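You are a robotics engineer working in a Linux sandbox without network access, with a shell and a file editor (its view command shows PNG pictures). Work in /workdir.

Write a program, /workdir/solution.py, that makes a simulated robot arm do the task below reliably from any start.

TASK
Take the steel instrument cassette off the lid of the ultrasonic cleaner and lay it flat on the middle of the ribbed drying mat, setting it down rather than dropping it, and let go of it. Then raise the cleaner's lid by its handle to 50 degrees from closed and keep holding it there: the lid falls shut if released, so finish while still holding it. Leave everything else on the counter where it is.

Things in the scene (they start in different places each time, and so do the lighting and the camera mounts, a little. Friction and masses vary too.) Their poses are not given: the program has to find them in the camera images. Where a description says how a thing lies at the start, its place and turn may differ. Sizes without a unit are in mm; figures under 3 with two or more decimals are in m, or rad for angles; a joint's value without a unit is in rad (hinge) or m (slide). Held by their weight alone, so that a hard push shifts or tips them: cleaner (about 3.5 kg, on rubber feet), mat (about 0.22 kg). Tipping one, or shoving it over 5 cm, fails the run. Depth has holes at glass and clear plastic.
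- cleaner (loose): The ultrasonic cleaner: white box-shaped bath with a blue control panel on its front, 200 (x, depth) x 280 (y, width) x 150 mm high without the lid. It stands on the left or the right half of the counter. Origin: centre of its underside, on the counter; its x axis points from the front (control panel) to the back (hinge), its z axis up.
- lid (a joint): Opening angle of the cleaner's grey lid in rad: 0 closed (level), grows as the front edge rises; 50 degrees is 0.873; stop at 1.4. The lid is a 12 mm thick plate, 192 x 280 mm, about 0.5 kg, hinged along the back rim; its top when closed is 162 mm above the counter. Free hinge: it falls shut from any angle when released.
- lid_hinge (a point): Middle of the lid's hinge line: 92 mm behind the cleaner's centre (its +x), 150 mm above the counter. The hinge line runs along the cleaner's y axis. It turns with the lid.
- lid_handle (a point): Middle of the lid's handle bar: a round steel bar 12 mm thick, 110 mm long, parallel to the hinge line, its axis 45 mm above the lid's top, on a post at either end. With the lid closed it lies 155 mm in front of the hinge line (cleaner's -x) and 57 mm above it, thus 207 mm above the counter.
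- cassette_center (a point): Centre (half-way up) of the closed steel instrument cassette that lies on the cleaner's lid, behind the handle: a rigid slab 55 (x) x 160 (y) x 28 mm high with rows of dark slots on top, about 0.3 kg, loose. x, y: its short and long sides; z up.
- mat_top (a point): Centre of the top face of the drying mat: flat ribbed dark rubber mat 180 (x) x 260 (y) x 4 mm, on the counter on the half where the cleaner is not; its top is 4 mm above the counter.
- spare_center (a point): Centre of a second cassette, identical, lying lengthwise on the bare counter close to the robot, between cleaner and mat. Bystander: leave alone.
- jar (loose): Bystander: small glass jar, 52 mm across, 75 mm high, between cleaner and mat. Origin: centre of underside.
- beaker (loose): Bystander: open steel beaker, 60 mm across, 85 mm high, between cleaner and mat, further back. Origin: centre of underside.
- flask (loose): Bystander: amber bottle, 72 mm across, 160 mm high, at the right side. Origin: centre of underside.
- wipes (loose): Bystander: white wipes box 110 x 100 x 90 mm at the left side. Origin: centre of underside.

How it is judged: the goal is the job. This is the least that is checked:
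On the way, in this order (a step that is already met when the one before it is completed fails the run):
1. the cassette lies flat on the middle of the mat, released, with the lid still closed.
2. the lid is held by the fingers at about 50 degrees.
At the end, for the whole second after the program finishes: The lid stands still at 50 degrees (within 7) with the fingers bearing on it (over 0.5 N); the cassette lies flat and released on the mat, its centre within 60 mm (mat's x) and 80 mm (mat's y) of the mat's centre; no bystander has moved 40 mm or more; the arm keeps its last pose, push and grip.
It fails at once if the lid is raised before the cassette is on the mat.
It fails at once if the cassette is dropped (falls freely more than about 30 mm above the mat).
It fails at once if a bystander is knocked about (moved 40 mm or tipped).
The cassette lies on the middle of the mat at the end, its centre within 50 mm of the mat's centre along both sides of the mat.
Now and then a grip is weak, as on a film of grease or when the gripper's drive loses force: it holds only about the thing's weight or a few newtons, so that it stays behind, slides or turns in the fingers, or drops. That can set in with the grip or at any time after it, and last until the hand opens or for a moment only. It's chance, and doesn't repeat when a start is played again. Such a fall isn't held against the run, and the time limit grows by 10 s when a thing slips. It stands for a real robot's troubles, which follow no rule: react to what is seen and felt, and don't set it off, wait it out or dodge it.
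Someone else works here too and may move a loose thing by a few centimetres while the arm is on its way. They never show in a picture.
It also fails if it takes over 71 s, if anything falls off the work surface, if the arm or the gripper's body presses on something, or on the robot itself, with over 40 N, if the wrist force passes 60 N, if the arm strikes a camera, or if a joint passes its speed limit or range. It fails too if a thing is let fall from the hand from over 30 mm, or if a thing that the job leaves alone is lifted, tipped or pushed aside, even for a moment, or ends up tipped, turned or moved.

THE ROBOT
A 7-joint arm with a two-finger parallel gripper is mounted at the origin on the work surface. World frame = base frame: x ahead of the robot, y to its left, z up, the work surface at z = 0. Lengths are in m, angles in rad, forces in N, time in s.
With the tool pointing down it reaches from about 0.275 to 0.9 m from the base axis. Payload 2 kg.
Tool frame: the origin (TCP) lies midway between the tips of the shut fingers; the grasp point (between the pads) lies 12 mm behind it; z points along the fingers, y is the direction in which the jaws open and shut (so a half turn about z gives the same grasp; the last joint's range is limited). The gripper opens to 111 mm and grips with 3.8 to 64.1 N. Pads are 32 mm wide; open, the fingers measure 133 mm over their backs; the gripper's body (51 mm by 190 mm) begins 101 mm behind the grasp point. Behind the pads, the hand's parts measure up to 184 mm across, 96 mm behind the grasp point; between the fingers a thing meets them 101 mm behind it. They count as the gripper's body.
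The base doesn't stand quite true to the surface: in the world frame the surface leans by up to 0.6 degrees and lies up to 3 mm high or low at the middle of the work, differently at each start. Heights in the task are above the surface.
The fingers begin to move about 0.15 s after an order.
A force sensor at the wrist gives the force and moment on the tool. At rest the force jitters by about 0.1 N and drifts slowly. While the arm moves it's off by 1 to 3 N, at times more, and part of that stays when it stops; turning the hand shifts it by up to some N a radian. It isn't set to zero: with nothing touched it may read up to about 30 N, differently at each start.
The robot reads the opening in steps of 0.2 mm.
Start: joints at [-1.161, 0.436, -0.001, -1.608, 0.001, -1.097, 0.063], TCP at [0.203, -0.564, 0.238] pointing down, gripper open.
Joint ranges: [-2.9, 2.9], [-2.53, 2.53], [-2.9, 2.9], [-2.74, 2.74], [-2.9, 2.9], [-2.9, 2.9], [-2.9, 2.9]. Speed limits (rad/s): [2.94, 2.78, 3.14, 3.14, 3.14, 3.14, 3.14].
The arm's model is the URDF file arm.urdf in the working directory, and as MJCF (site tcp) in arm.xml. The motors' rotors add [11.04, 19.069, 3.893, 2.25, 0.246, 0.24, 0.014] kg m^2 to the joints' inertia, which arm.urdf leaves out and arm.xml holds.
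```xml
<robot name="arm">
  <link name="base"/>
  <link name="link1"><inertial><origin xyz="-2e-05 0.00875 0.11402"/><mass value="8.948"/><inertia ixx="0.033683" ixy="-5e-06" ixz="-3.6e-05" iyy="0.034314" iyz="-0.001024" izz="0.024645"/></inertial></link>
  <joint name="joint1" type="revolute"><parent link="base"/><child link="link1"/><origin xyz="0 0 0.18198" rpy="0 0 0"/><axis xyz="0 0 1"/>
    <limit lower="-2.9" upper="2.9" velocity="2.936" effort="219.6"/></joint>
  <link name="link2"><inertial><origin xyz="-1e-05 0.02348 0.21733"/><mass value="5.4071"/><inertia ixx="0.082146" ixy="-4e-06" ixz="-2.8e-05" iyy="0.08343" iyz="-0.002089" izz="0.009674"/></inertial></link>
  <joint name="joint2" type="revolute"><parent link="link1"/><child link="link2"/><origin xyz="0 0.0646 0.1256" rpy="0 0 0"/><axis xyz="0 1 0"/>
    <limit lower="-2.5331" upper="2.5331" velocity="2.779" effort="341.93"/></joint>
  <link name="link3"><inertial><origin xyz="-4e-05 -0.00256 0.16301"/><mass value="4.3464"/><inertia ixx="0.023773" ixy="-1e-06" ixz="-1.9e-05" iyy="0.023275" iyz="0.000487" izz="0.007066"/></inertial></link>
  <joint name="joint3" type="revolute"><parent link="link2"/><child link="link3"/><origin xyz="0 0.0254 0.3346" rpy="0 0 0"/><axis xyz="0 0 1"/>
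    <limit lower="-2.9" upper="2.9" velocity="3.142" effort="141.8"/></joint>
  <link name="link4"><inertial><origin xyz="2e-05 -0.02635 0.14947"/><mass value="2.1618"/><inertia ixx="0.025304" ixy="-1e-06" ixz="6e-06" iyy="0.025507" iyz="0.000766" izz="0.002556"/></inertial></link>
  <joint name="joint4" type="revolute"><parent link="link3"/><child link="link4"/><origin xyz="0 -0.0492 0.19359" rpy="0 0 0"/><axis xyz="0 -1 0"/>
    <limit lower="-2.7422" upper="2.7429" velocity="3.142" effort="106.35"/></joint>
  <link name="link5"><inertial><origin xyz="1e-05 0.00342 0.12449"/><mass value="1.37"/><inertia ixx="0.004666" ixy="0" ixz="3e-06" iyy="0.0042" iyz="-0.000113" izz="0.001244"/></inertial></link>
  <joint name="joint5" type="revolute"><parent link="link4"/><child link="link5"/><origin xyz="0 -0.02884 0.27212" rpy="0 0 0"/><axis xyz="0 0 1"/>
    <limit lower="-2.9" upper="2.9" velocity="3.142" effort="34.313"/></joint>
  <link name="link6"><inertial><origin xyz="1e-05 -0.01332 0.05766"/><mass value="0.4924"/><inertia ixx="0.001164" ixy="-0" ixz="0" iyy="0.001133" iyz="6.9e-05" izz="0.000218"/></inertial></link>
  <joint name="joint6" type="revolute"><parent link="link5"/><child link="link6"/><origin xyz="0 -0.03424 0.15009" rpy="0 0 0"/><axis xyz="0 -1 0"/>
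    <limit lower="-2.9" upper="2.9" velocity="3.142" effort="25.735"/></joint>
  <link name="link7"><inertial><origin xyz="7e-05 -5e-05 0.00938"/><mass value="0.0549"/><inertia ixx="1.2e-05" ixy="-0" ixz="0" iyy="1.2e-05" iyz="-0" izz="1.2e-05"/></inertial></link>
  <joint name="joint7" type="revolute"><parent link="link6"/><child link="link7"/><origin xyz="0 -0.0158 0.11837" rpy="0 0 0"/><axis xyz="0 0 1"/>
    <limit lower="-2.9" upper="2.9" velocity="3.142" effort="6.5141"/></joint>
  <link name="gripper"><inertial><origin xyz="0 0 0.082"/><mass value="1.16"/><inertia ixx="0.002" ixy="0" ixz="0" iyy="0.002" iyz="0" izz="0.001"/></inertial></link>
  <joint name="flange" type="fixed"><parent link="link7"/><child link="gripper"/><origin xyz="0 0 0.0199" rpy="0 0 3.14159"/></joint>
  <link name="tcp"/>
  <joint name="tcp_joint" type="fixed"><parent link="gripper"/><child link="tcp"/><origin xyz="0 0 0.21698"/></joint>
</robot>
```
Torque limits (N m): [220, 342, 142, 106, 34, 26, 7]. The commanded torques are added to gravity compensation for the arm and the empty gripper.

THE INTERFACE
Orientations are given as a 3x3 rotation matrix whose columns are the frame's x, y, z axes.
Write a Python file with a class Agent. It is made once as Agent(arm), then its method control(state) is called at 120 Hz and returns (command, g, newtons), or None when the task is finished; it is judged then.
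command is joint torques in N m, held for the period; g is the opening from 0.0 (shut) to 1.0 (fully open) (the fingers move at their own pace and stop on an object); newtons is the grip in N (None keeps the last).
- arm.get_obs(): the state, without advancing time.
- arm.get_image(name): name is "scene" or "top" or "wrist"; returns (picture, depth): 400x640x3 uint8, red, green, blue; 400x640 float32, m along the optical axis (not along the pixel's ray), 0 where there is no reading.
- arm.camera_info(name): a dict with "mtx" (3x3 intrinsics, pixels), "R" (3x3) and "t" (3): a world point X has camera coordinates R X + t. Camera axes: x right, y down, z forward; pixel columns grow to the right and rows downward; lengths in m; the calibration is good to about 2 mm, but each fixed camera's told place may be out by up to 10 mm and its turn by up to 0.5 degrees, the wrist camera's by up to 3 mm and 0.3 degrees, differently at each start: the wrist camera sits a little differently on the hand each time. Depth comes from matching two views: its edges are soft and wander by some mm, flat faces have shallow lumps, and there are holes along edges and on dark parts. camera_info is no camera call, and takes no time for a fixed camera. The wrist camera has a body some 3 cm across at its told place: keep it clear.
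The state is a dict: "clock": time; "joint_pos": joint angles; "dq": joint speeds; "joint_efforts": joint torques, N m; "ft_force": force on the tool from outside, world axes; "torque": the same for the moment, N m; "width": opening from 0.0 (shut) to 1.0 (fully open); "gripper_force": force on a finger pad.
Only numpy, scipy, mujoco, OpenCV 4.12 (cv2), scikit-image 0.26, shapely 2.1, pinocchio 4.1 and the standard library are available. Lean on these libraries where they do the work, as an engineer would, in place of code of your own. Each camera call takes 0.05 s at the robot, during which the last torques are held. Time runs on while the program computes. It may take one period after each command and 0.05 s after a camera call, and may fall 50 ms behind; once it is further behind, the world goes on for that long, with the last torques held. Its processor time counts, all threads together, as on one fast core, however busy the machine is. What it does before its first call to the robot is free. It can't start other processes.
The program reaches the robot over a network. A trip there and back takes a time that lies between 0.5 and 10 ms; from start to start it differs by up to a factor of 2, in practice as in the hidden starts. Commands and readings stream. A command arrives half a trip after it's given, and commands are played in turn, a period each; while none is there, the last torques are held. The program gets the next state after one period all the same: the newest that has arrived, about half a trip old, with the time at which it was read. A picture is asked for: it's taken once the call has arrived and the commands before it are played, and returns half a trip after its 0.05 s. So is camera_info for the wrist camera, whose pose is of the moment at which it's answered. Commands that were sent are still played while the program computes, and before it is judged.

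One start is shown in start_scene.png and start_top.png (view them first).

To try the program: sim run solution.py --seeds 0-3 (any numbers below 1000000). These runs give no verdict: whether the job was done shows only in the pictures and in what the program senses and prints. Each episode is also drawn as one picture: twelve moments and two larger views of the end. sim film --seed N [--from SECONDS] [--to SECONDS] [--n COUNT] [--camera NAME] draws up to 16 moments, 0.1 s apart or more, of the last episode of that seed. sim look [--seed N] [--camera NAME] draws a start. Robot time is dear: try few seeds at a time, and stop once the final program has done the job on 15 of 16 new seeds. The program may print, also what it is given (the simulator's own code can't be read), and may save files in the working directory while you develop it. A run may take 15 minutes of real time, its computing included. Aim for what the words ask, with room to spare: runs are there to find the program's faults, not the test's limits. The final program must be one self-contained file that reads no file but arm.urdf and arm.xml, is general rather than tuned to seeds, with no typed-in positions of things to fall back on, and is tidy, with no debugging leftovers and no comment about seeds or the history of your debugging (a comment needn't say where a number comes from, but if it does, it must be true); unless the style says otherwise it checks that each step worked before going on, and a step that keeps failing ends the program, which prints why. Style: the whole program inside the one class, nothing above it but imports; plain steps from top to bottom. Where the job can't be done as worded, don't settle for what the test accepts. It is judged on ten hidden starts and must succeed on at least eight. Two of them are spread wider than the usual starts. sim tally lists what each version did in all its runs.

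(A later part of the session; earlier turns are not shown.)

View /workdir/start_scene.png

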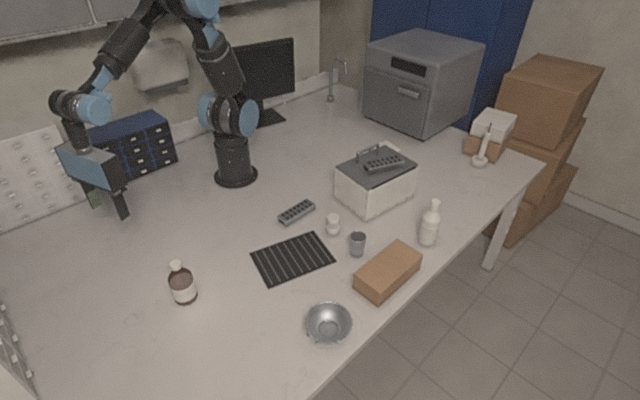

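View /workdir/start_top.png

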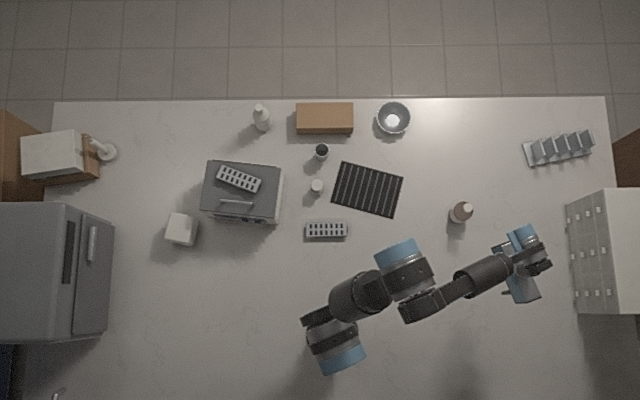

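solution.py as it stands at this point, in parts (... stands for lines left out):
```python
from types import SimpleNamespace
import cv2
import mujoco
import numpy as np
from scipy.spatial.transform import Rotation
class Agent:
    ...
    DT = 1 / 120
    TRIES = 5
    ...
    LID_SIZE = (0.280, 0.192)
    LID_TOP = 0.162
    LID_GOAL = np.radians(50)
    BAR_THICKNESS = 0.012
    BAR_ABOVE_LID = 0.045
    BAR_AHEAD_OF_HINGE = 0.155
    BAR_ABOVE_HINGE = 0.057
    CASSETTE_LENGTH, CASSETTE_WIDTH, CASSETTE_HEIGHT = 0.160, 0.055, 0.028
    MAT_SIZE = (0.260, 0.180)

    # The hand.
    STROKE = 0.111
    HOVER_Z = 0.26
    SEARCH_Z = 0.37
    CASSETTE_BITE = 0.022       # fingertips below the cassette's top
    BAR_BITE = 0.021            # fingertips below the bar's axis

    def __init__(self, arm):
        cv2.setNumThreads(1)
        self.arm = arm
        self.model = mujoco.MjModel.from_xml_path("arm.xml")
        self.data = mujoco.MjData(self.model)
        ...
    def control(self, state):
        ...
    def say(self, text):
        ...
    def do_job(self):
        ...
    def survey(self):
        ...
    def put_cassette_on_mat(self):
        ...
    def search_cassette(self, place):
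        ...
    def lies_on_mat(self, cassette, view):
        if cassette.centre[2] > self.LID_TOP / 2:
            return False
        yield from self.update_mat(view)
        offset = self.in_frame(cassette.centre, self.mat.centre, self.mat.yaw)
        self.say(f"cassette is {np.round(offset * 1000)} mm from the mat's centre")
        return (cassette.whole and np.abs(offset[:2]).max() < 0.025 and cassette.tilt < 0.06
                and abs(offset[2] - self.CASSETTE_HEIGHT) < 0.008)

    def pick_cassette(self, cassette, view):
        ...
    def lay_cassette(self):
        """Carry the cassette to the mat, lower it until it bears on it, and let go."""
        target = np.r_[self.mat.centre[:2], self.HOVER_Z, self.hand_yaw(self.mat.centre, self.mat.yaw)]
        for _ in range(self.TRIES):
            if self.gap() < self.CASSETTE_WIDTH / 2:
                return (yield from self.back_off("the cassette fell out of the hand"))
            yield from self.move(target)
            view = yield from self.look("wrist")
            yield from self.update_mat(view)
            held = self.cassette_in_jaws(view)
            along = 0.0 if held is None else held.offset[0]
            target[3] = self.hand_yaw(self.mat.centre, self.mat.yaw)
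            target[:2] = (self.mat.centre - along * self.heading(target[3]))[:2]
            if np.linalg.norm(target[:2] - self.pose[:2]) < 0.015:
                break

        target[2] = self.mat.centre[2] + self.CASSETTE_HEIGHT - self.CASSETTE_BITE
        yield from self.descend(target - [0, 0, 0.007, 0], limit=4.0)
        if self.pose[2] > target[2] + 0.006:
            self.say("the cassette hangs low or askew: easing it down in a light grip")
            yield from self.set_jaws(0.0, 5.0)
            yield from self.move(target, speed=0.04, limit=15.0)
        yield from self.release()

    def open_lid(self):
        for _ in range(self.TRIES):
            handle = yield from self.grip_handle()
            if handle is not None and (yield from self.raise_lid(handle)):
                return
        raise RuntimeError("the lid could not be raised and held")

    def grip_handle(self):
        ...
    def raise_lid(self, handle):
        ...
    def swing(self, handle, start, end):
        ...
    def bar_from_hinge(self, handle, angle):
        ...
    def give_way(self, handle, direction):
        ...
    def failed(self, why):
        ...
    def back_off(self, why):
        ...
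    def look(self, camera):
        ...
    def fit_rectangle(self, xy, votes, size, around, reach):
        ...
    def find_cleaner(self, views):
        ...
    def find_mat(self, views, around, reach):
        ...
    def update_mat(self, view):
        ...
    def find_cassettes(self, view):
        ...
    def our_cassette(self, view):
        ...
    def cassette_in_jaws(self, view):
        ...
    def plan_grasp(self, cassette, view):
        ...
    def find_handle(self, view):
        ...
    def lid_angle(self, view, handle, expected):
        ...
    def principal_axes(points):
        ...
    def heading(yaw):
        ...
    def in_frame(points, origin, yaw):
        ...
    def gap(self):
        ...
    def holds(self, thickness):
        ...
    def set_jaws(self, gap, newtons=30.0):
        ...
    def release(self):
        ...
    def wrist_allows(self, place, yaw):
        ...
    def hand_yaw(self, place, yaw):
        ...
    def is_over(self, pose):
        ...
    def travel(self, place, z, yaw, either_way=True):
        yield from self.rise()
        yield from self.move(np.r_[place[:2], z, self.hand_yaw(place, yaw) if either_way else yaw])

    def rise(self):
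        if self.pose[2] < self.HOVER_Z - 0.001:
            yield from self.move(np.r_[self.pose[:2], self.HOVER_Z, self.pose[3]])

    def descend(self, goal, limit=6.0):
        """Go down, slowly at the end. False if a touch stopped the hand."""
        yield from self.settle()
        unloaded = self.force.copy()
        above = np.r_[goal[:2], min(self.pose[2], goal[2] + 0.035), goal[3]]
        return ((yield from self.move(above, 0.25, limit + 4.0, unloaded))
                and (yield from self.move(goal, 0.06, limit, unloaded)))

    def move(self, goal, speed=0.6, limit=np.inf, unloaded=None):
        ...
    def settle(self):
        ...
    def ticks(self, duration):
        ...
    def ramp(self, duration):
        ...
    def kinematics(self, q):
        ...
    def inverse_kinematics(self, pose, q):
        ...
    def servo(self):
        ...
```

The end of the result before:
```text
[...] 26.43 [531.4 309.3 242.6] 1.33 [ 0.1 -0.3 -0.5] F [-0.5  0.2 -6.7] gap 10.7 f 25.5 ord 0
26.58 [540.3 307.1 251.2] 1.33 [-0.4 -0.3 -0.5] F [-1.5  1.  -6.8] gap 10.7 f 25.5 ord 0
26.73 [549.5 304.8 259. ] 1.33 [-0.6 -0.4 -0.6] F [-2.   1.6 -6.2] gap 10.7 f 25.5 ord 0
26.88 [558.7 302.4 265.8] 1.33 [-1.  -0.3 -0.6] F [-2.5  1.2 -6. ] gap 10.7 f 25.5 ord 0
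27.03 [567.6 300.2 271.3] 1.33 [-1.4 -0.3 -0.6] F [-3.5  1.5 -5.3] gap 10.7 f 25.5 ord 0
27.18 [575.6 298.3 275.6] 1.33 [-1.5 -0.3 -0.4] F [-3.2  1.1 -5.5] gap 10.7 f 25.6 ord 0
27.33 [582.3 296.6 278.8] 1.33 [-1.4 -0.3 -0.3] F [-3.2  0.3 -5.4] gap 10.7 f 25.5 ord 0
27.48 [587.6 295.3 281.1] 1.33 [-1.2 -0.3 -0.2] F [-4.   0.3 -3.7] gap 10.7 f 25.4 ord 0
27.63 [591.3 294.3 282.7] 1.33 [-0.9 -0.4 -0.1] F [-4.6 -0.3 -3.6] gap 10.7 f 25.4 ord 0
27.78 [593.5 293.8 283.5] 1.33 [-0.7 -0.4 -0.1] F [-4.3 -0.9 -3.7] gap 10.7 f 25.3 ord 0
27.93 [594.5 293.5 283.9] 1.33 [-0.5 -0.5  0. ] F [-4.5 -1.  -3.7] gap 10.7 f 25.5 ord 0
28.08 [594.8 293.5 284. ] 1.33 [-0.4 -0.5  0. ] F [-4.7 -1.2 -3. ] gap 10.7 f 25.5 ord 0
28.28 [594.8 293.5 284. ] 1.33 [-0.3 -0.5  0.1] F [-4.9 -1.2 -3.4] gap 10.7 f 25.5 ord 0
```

```bash
cd /workdir; python - <<'E'
s=open('solution.py').read()
a=s.index('        target = np.r_[self.mat.centre[:2], self.HOVER_Z')
b=s.index('        if self.pose[2] > target[2] + 0.006:')
s=s[:a]+'''        along = 0.0
        for height in (self.HOVER_Z, self.LAST_LOOK_Z):
            yield from self.move(self.over_mat(along, height), speed=0.6 if height == self.HOVER_Z else 0.3)
            view = yield from self.look("wrist")
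            if self.gap() < self.CASSETTE_WIDTH / 2:
                return (yield from self.back_off("the cassette fell out of the hand"))
            yield from self.update_mat(view)
            held = self.cassette_in_jaws(view)
            along = along if held is None else held.offset[0]

        # How much lower than when it was gripped the cassette's lowest edge may be.
        sag = 0.06 if held is None else (self.CASSETTE_BITE - held.offset[2]
                                         + self.CASSETTE_LENGTH / 2 * np.sin(held.tilt))
        target = self.over_mat(along, self.mat.centre[2] + self.CASSETTE_HEIGHT - self.CASSETTE_BITE)
        yield from self.descend(target - [0, 0, 0.008, 0], slow_part=0.02 + max(sag, 0), creep=0.025)
'''+s[b:]
s=s.replace('''    def open_lid(self):
''','''    def over_mat(self, along, height):
        """The pose that centres over the mat a cassette held this far off along its length."""
        yaw = self.hand_yaw(self.mat.centre, self.mat.yaw)
        return np.r_[(self.mat.centre - along * self.heading(yaw))[:2], height, yaw]

    def open_lid(self):
''')
s=s.replace('''    SEARCH_Z = 0.37
''','''    SEARCH_Z = 0.37
    LAST_LOOK_Z = 0.11
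''')
s=s.replace('def descend(self, goal, limit=6.0):','def descend(self, goal, slow_part=0.035, creep=0.05):')
s=s.replace('goal[2] + 0.035), goal[3]]','goal[2] + slow_part), goal[3]]')
s=s.replace('0.25, limit + 4.0, unloaded','0.2, 10.0, unloaded').replace('goal, 0.06, limit, unloaded','goal, creep, 5.0, unloaded')
s=s.replace('np.abs(offset[:2]).max() < 0.025','np.abs(offset[:2]).max() < 0.03')
open('solution.py','w').write(s)
E
cat solution.py dbg_tail.py > dbg.py; sim run dbg.py --seeds 3-8
```

```text
seed 3: ran (30.03 s)
  peaks (forces smoothed over 0.04 s; joint_speed as a share of its limit): {'wrist_N': 9.09, 'joint_speed': 0.49}; upsets: ['mat was moved 25 mm at 11.3 s']
  printed:
     18.9 s  cassette is [-6.  2. 28.] mm from the mat's centre
     28.7 s  holding the lid at 48.6 degrees
    data/r_16394262.pkl cleaner namespace(centre=array([ 0.553, -0.183,  0.   ]), yaw=np.float64(1.5707963267948966)) mat namespace(centre=array([0.544     , 0.318     , 0.00328517]), yaw=np.float64(1.361356816555577)) spare [ 0.39310056 -0.0026233   0.024367  ]
seed 4: ran (31.23 s)
  peaks (forces smoothed over 0.04 s; joint_speed as a share of its limit): {'wrist_N': 8.93, 'joint_speed': 0.38}
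  printed:
     20.1 s  cassette is [ 5. -2. 28.] mm from the mat's centre
     29.9 s  holding the lid at 50.0 degrees
    data/r_16393658.pkl cleaner namespace(centre=array([0.535, 0.297, 0.   ]), yaw=np.float64(1.3089969389957472)) mat namespace(centre=array([ 0.502     , -0.21      ,  0.00211799]), yaw=np.float64(1.361356816555577)) spare [ 0.35918141 -0.0167816   0.02725417]
seed 5: ran (30.18 s, 0.07 s of it while the program computed)
  peaks (forces smoothed over 0.04 s; joint_speed as a share of its limit): {'wrist_N': 11.78, 'joint_speed': 0.49}
  printed:
     18.8 s  cassette is [-12.   1.  28.] mm from the mat's centre
     28.8 s  holding the lid at 49.9 degrees
    data/r_16392496.pkl cleaner namespace(centre=array([ 0.439, -0.375,  0.   ]), yaw=np.float64(1.4660765716752369)) mat namespace(centre=array([0.532     , 0.156     , 0.00083786]), yaw=np.float64(1.3089969389957472)) spare [ 0.33907998 -0.08708967  0.02301258]
seed 6: ran (30.82 s)
  peaks (forces smoothed over 0.04 s; joint_speed as a share of its limit): {'wrist_N': 9.93, 'joint_speed': 0.36}
  printed:
     19.7 s  cassette is [12. -1. 28.] mm from the mat's centre
     29.5 s  holding the lid at 49.7 degrees
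    data/r_16393850.pkl cleaner namespace(centre=array([0.523, 0.321, 0.   ]), yaw=np.float64(1.5707963267948966)) mat namespace(centre=array([ 0.574     , -0.144     ,  0.00653982]), yaw=np.float64(1.4660765716752369)) spare [ 0.42252777 -0.04489143  0.03206043]
seed 7: ran (31.14 s)
  peaks (forces smoothed over 0.04 s; joint_speed as a share of its limit): {'wrist_N': 9.09, 'joint_speed': 0.46}
  printed:
     20.0 s  cassette is [ 5.  3. 28.] mm from the mat's centre
     29.8 s  holding the lid at 50.6 degrees
    data/r_16451687.pkl cleaner namespace(centre=array([0.475, 0.213, 0.   ]), yaw=np.float64(1.361356816555577)) mat namespace(centre=array([ 0.538     , -0.276     ,  0.00230715]), yaw=np.float64(1.6231562043547265)) spare [ 0.40603997 -0.05205249  0.02750215]
seed 8: ran (31.39 s)
  peaks (forces smoothed over 0.04 s; joint_speed as a share of its limit): {'wrist_N': 13.35, 'joint_speed': 0.4}; upsets: ['mat was moved 16 mm at 14.3 s']
  printed:
     20.1 s  cassette is [-3.  1. 28.] mm from the mat's centre
     30.1 s  holding the lid at 50.7 degrees
    data/r_16451185.pkl cleaner namespace(centre=array([0.439, 0.393, 0.   ]), yaw=np.float64(1.7278759594743862)) mat namespace(centre=array([ 0.508     , -0.132     ,  0.00289088]), yaw=np.float64(1.5184364492350666)) spare [0.32789674 0.12677042 0.02692804]
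seed 3 drawn, picture: /workdir/pics/film_11_3.png
seed 4 drawn, picture: /workdir/pics/film_11_4.png
seed 5 drawn, picture: /workdir/pics/film_11_5.png
seed 6 drawn, picture: /workdir/pics/film_11_6.png
seed 7 drawn, picture: /workdir/pics/film_11_7.png
seed 8 drawn, picture: /workdir/pics/film_11_8.png
6 run
```

```bash
cd /workdir; cat > inj_tail.py <<'E'

Logged=Agent
class Agent(Logged):
    t0=None; t1=None; y0=None
    def control(s, st):
        r=Logged.control(s,st)
        if r is None: return r
        t=st['clock']; tau,g,n=r
        if s.gap_order==0 and s.gap()>.05 and s.pose[2]>.25 and s.t0 is None:
            if s.y0 is None: s.y0=s.pose[1]
            if (s.pose[1]-s.y0)/(s.mat.centre[1]-s.y0)>FRAC: s.t0=t; print('inject drop',t)
        if s.t0 is not None and t<s.t0+.2: g=.55
        if s.gap_order==0 and .008<s.gap()<.014 and s.pose[2]>LZ and s.t1 is None: s.t1=t; print('inject lid',t)
        if s.t1 is not None and t<s.t1+.3: g=.4
        return tau,g,n
E
mk(){ (cat solution.py dbg_tail.py inj_tail.py; echo "FRAC=$2;LZ=$3") > $1; }; mk injA.py 0.0 0.2; mk injB.py 0.25 0.25; mk injC.py 0.6 9
sim run injA.py --seeds 10; sim run injB.py --seeds 11; sim run injC.py --seeds 12
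```

```text
seed 10: stopped at 41.23 s: the program stopped with an error, or used up its computing time (41.23 s)
  peaks (forces smoothed over 0.04 s; joint_speed as a share of its limit): {'wrist_N': 8.33, 'joint_speed': 0.51}
  printed:
    Traceback (most recent call last):
      File "/workdir/injA.py", line 627, in control
        r=Logged.control(s,st)
      File "/workdir/injA.py", line 620, in control
        pickle.dump((s.shots,np.array(s.log),s.msgs),open(n,'wb'))
        ~~~~~~~~~~~^^^^^^^^^^^^^^^^^^^^^^^^^^^^^^^^^^^^^^^^^^^^^^^
    OSError: [Errno 27] File too large
    inject drop 11.5417
    inject lid 12.1
     13.4 s  the cassette fell out of the hand
     31.1 s  cassette is [ 5. -1. 28.] mm from the mat's centre
     41.2 s  holding the lid at 50.5 degrees
    data/r_16553864.pkl cleaner namespace(centre=array([0.583, 0.147, 0.   ]), yaw=np.float64(1.3089969389957472)) mat namespace(centre=array([ 0.52      , -0.366     , -0.00154582]), yaw=np.float64(1.7802358370342162)) spare [ 0.2930978  -0.03326084  0.02607118]
seed 10 drawn, picture: /workdir/pics/film_12_10.png
1 run
seed 11: stopped at 56.88 s: the program stopped with an error, or used up its computing time (56.88 s)
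  peaks (forces smoothed over 0.04 s; joint_speed as a share of its limit): {'wrist_N': 7.95, 'joint_speed': 0.47}
  printed:
    Traceback (most recent call last):
      File "/workdir/injB.py", line 627, in control
        r=Logged.control(s,st)
      File "/workdir/injB.py", line 620, in control
        pickle.dump((s.shots,np.array(s.log),s.msgs),open(n,'wb'))
        ~~~~~~~~~~~^^^^^^^^^^^^^^^^^^^^^^^^^^^^^^^^^^^^^^^^^^^^^^^
    OSError: [Errno 27] File too large
    inject drop 10.875
    inject lid 11.4333
     12.0 s  the cassette fell out of the hand
     13.9 s  cassette is [-182.   14.   25.] mm from the mat's centre
     20.4 s  the cassette has moved
     23.1 s  cassette is [-204.   24.   25.] mm from the mat's centre
     28.1 s  the cassette has moved
     30.8 s  cassette is [-206.   21.   25.] mm from the mat's centre
     46.6 s  cassette is [-11.  -1.  28.] mm from the mat's centre
     56.9 s  holding the lid at 50.2 degrees
    data/r_16691379.pkl cleaner namespace(centre=array([ 0.547, -0.273,  0.   ]), yaw=np.float64(1.413716694115407)) mat namespace(centre=array([ 0.634     ,  0.222     , -0.00083482]), yaw=np.float64(1.5184364492350666)) spare [ 0.40231851 -0.01755005  0.02377125]
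seed 11 drawn, picture: /workdir/pics/film_13_11.png
1 run
seed 12: stopped at 45.15 s: the program stopped with an error, or used up its computing time (45.15 s)
  peaks (forces smoothed over 0.04 s; joint_speed as a share of its limit): {'wrist_N': 4.26, 'joint_speed': 0.54}
  printed:
    Traceback (most recent call last):
      File "/workdir/injC.py", line 627, in control
        r=Logged.control(s,st)
      File "/workdir/injC.py", line 620, in control
        pickle.dump((s.shots,np.array(s.log),s.msgs),open(n,'wb'))
        ~~~~~~~~~~~^^^^^^^^^^^^^^^^^^^^^^^^^^^^^^^^^^^^^^^^^^^^^^^
    OSError: [Errno 27] File too large
    inject drop 11.4583
     12.5 s  the cassette fell out of the hand
     14.3 s  cassette is [-162.   47.   40.] mm from the mat's centre
     20.1 s  the cassette has moved
     22.7 s  cassette is [-183.   39.   47.] mm from the mat's centre
     27.6 s  the cassette has moved
     30.2 s  cassette is [-188.   42.   47.] mm from the mat's centre
     35.0 s  the cassette has moved
     37.7 s  cassette is [-183.   40.   47.] mm from the mat's centre
     42.5 s  the cassette has moved
     45.1 s  cassette is [-187.   42.   47.] mm from the mat's centre
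     45.1 s  giving up: the cassette could not be laid on the middle of the mat
    data/r_16821493.pkl cleaner namespace(centre=array([ 0.469, -0.201,  0.   ]), yaw=np.float64(1.361356816555577)) mat namespace(centre=array([0.448     , 0.348     , 0.00327522]), yaw=np.float64(1.361356816555577)) spare [0.35482682 0.07271156 0.02751839]
seed 12 drawn, picture: /workdir/pics/film_14_12.png
1 run
```

View /workdir/pics/film_13_11.png

View /workdir/pics/film_14_12.png

```bash
cd /workdir; ls -la data; sim film --seed 11 --from 13 --to 29 --n 16 --camera wrist;  sim film --seed 12 --from 11.3 --to 22 --n 16 --camera wrist
```

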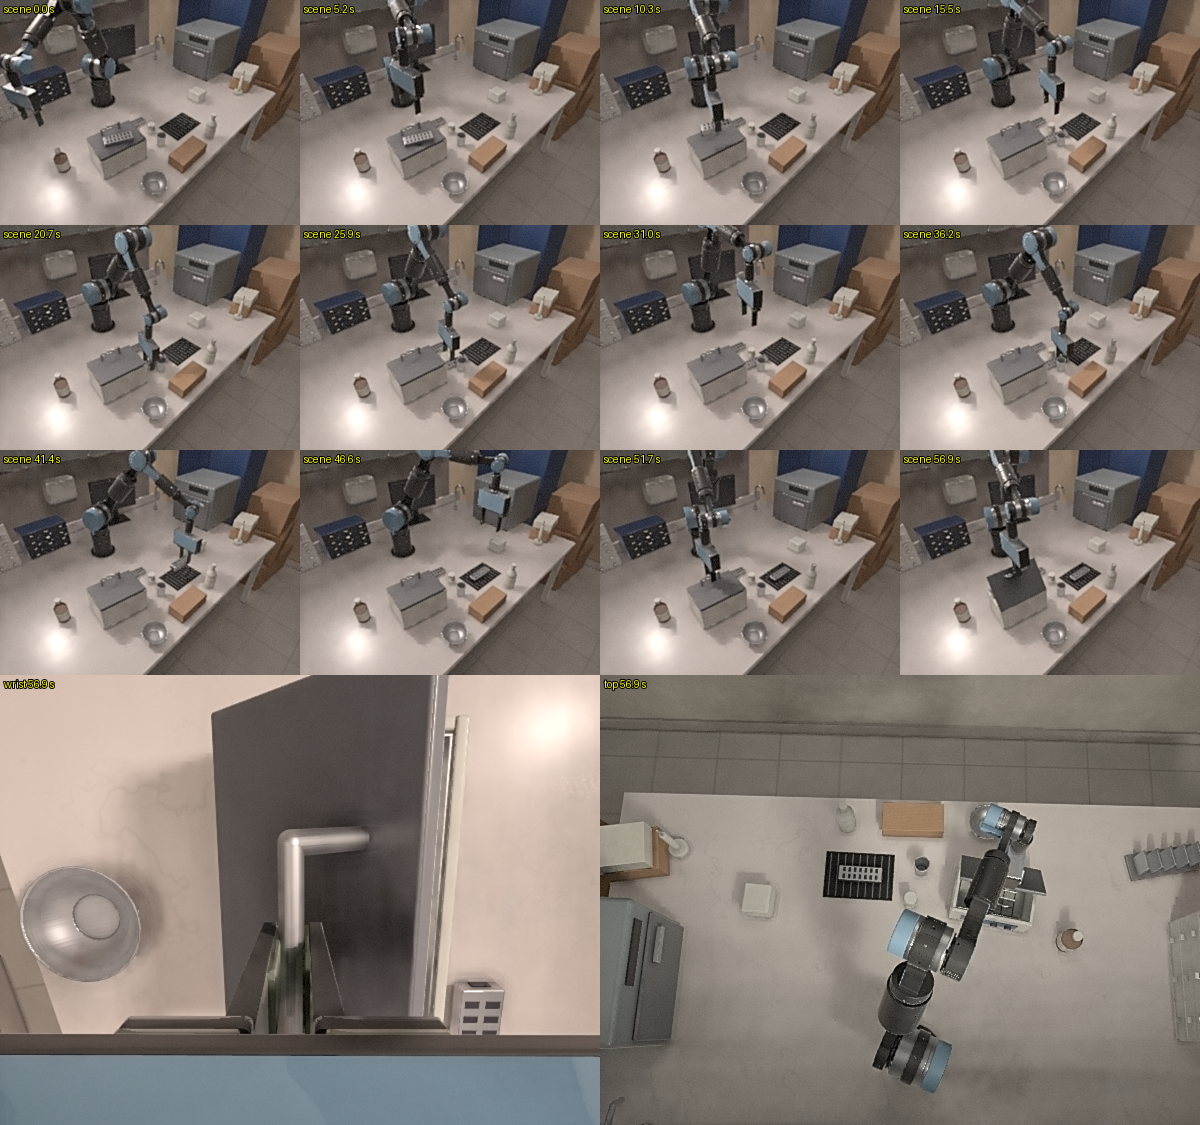

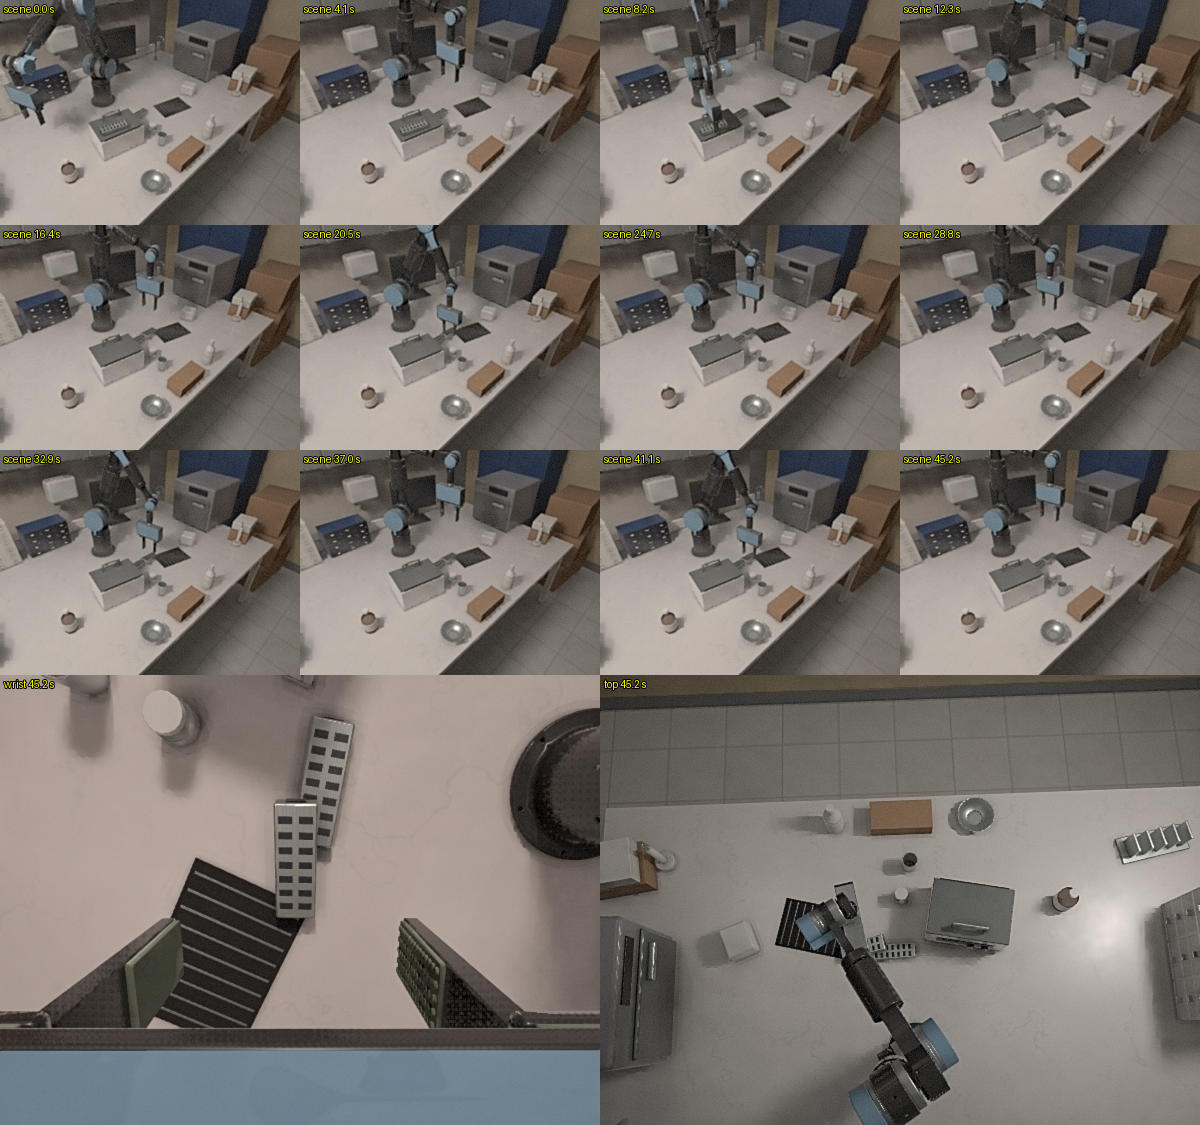

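```text
total 627416
drwxr-xr-x 2 agent agent     4096 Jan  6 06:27 .
drwxr-xr-x 4 agent agent     4096 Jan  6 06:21 ..
-rw-r--r-- 1 agent agent  5377819 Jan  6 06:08 p0_0.pkl
-rw-r--r-- 1 agent agent 16640231 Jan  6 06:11 p1_0.pkl
-rw-r--r-- 1 agent agent 16640231 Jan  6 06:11 p1_1.pkl
-rw-r--r-- 1 agent agent 47152340 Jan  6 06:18 r_16284709.pkl
-rw-r--r-- 1 agent agent 50750206 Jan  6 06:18 r_16287889.pkl
-rw-r--r-- 1 agent agent 50745841 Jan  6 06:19 r_16392496.pkl
-rw-r--r-- 1 agent agent 50768350 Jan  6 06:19 r_16393658.pkl
-rw-r--r-- 1 agent agent 50760118 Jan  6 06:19 r_16393850.pkl
-rw-r--r-- 1 agent agent 50744326 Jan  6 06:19 r_16394262.pkl
-rw-r--r-- 1 agent agent 50771878 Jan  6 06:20 r_16451185.pkl
-rw-r--r-- 1 agent agent 50766502 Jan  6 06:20 r_16451687.pkl
-rw-r--r-- 1 agent agent 67108864 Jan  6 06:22 r_16553864.pkl
-rw-r--r-- 1 agent agent 67108864 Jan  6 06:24 r_16691379.pkl
-rw-r--r-- 1 agent agent 67108864 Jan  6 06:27 r_16821493.pkl
picture: /workdir/pics/part_0_11.png
picture: /workdir/pics/part_1_12.png
```

View /workdir/pics/part_0_11.png

View /workdir/pics/part_1_12.png

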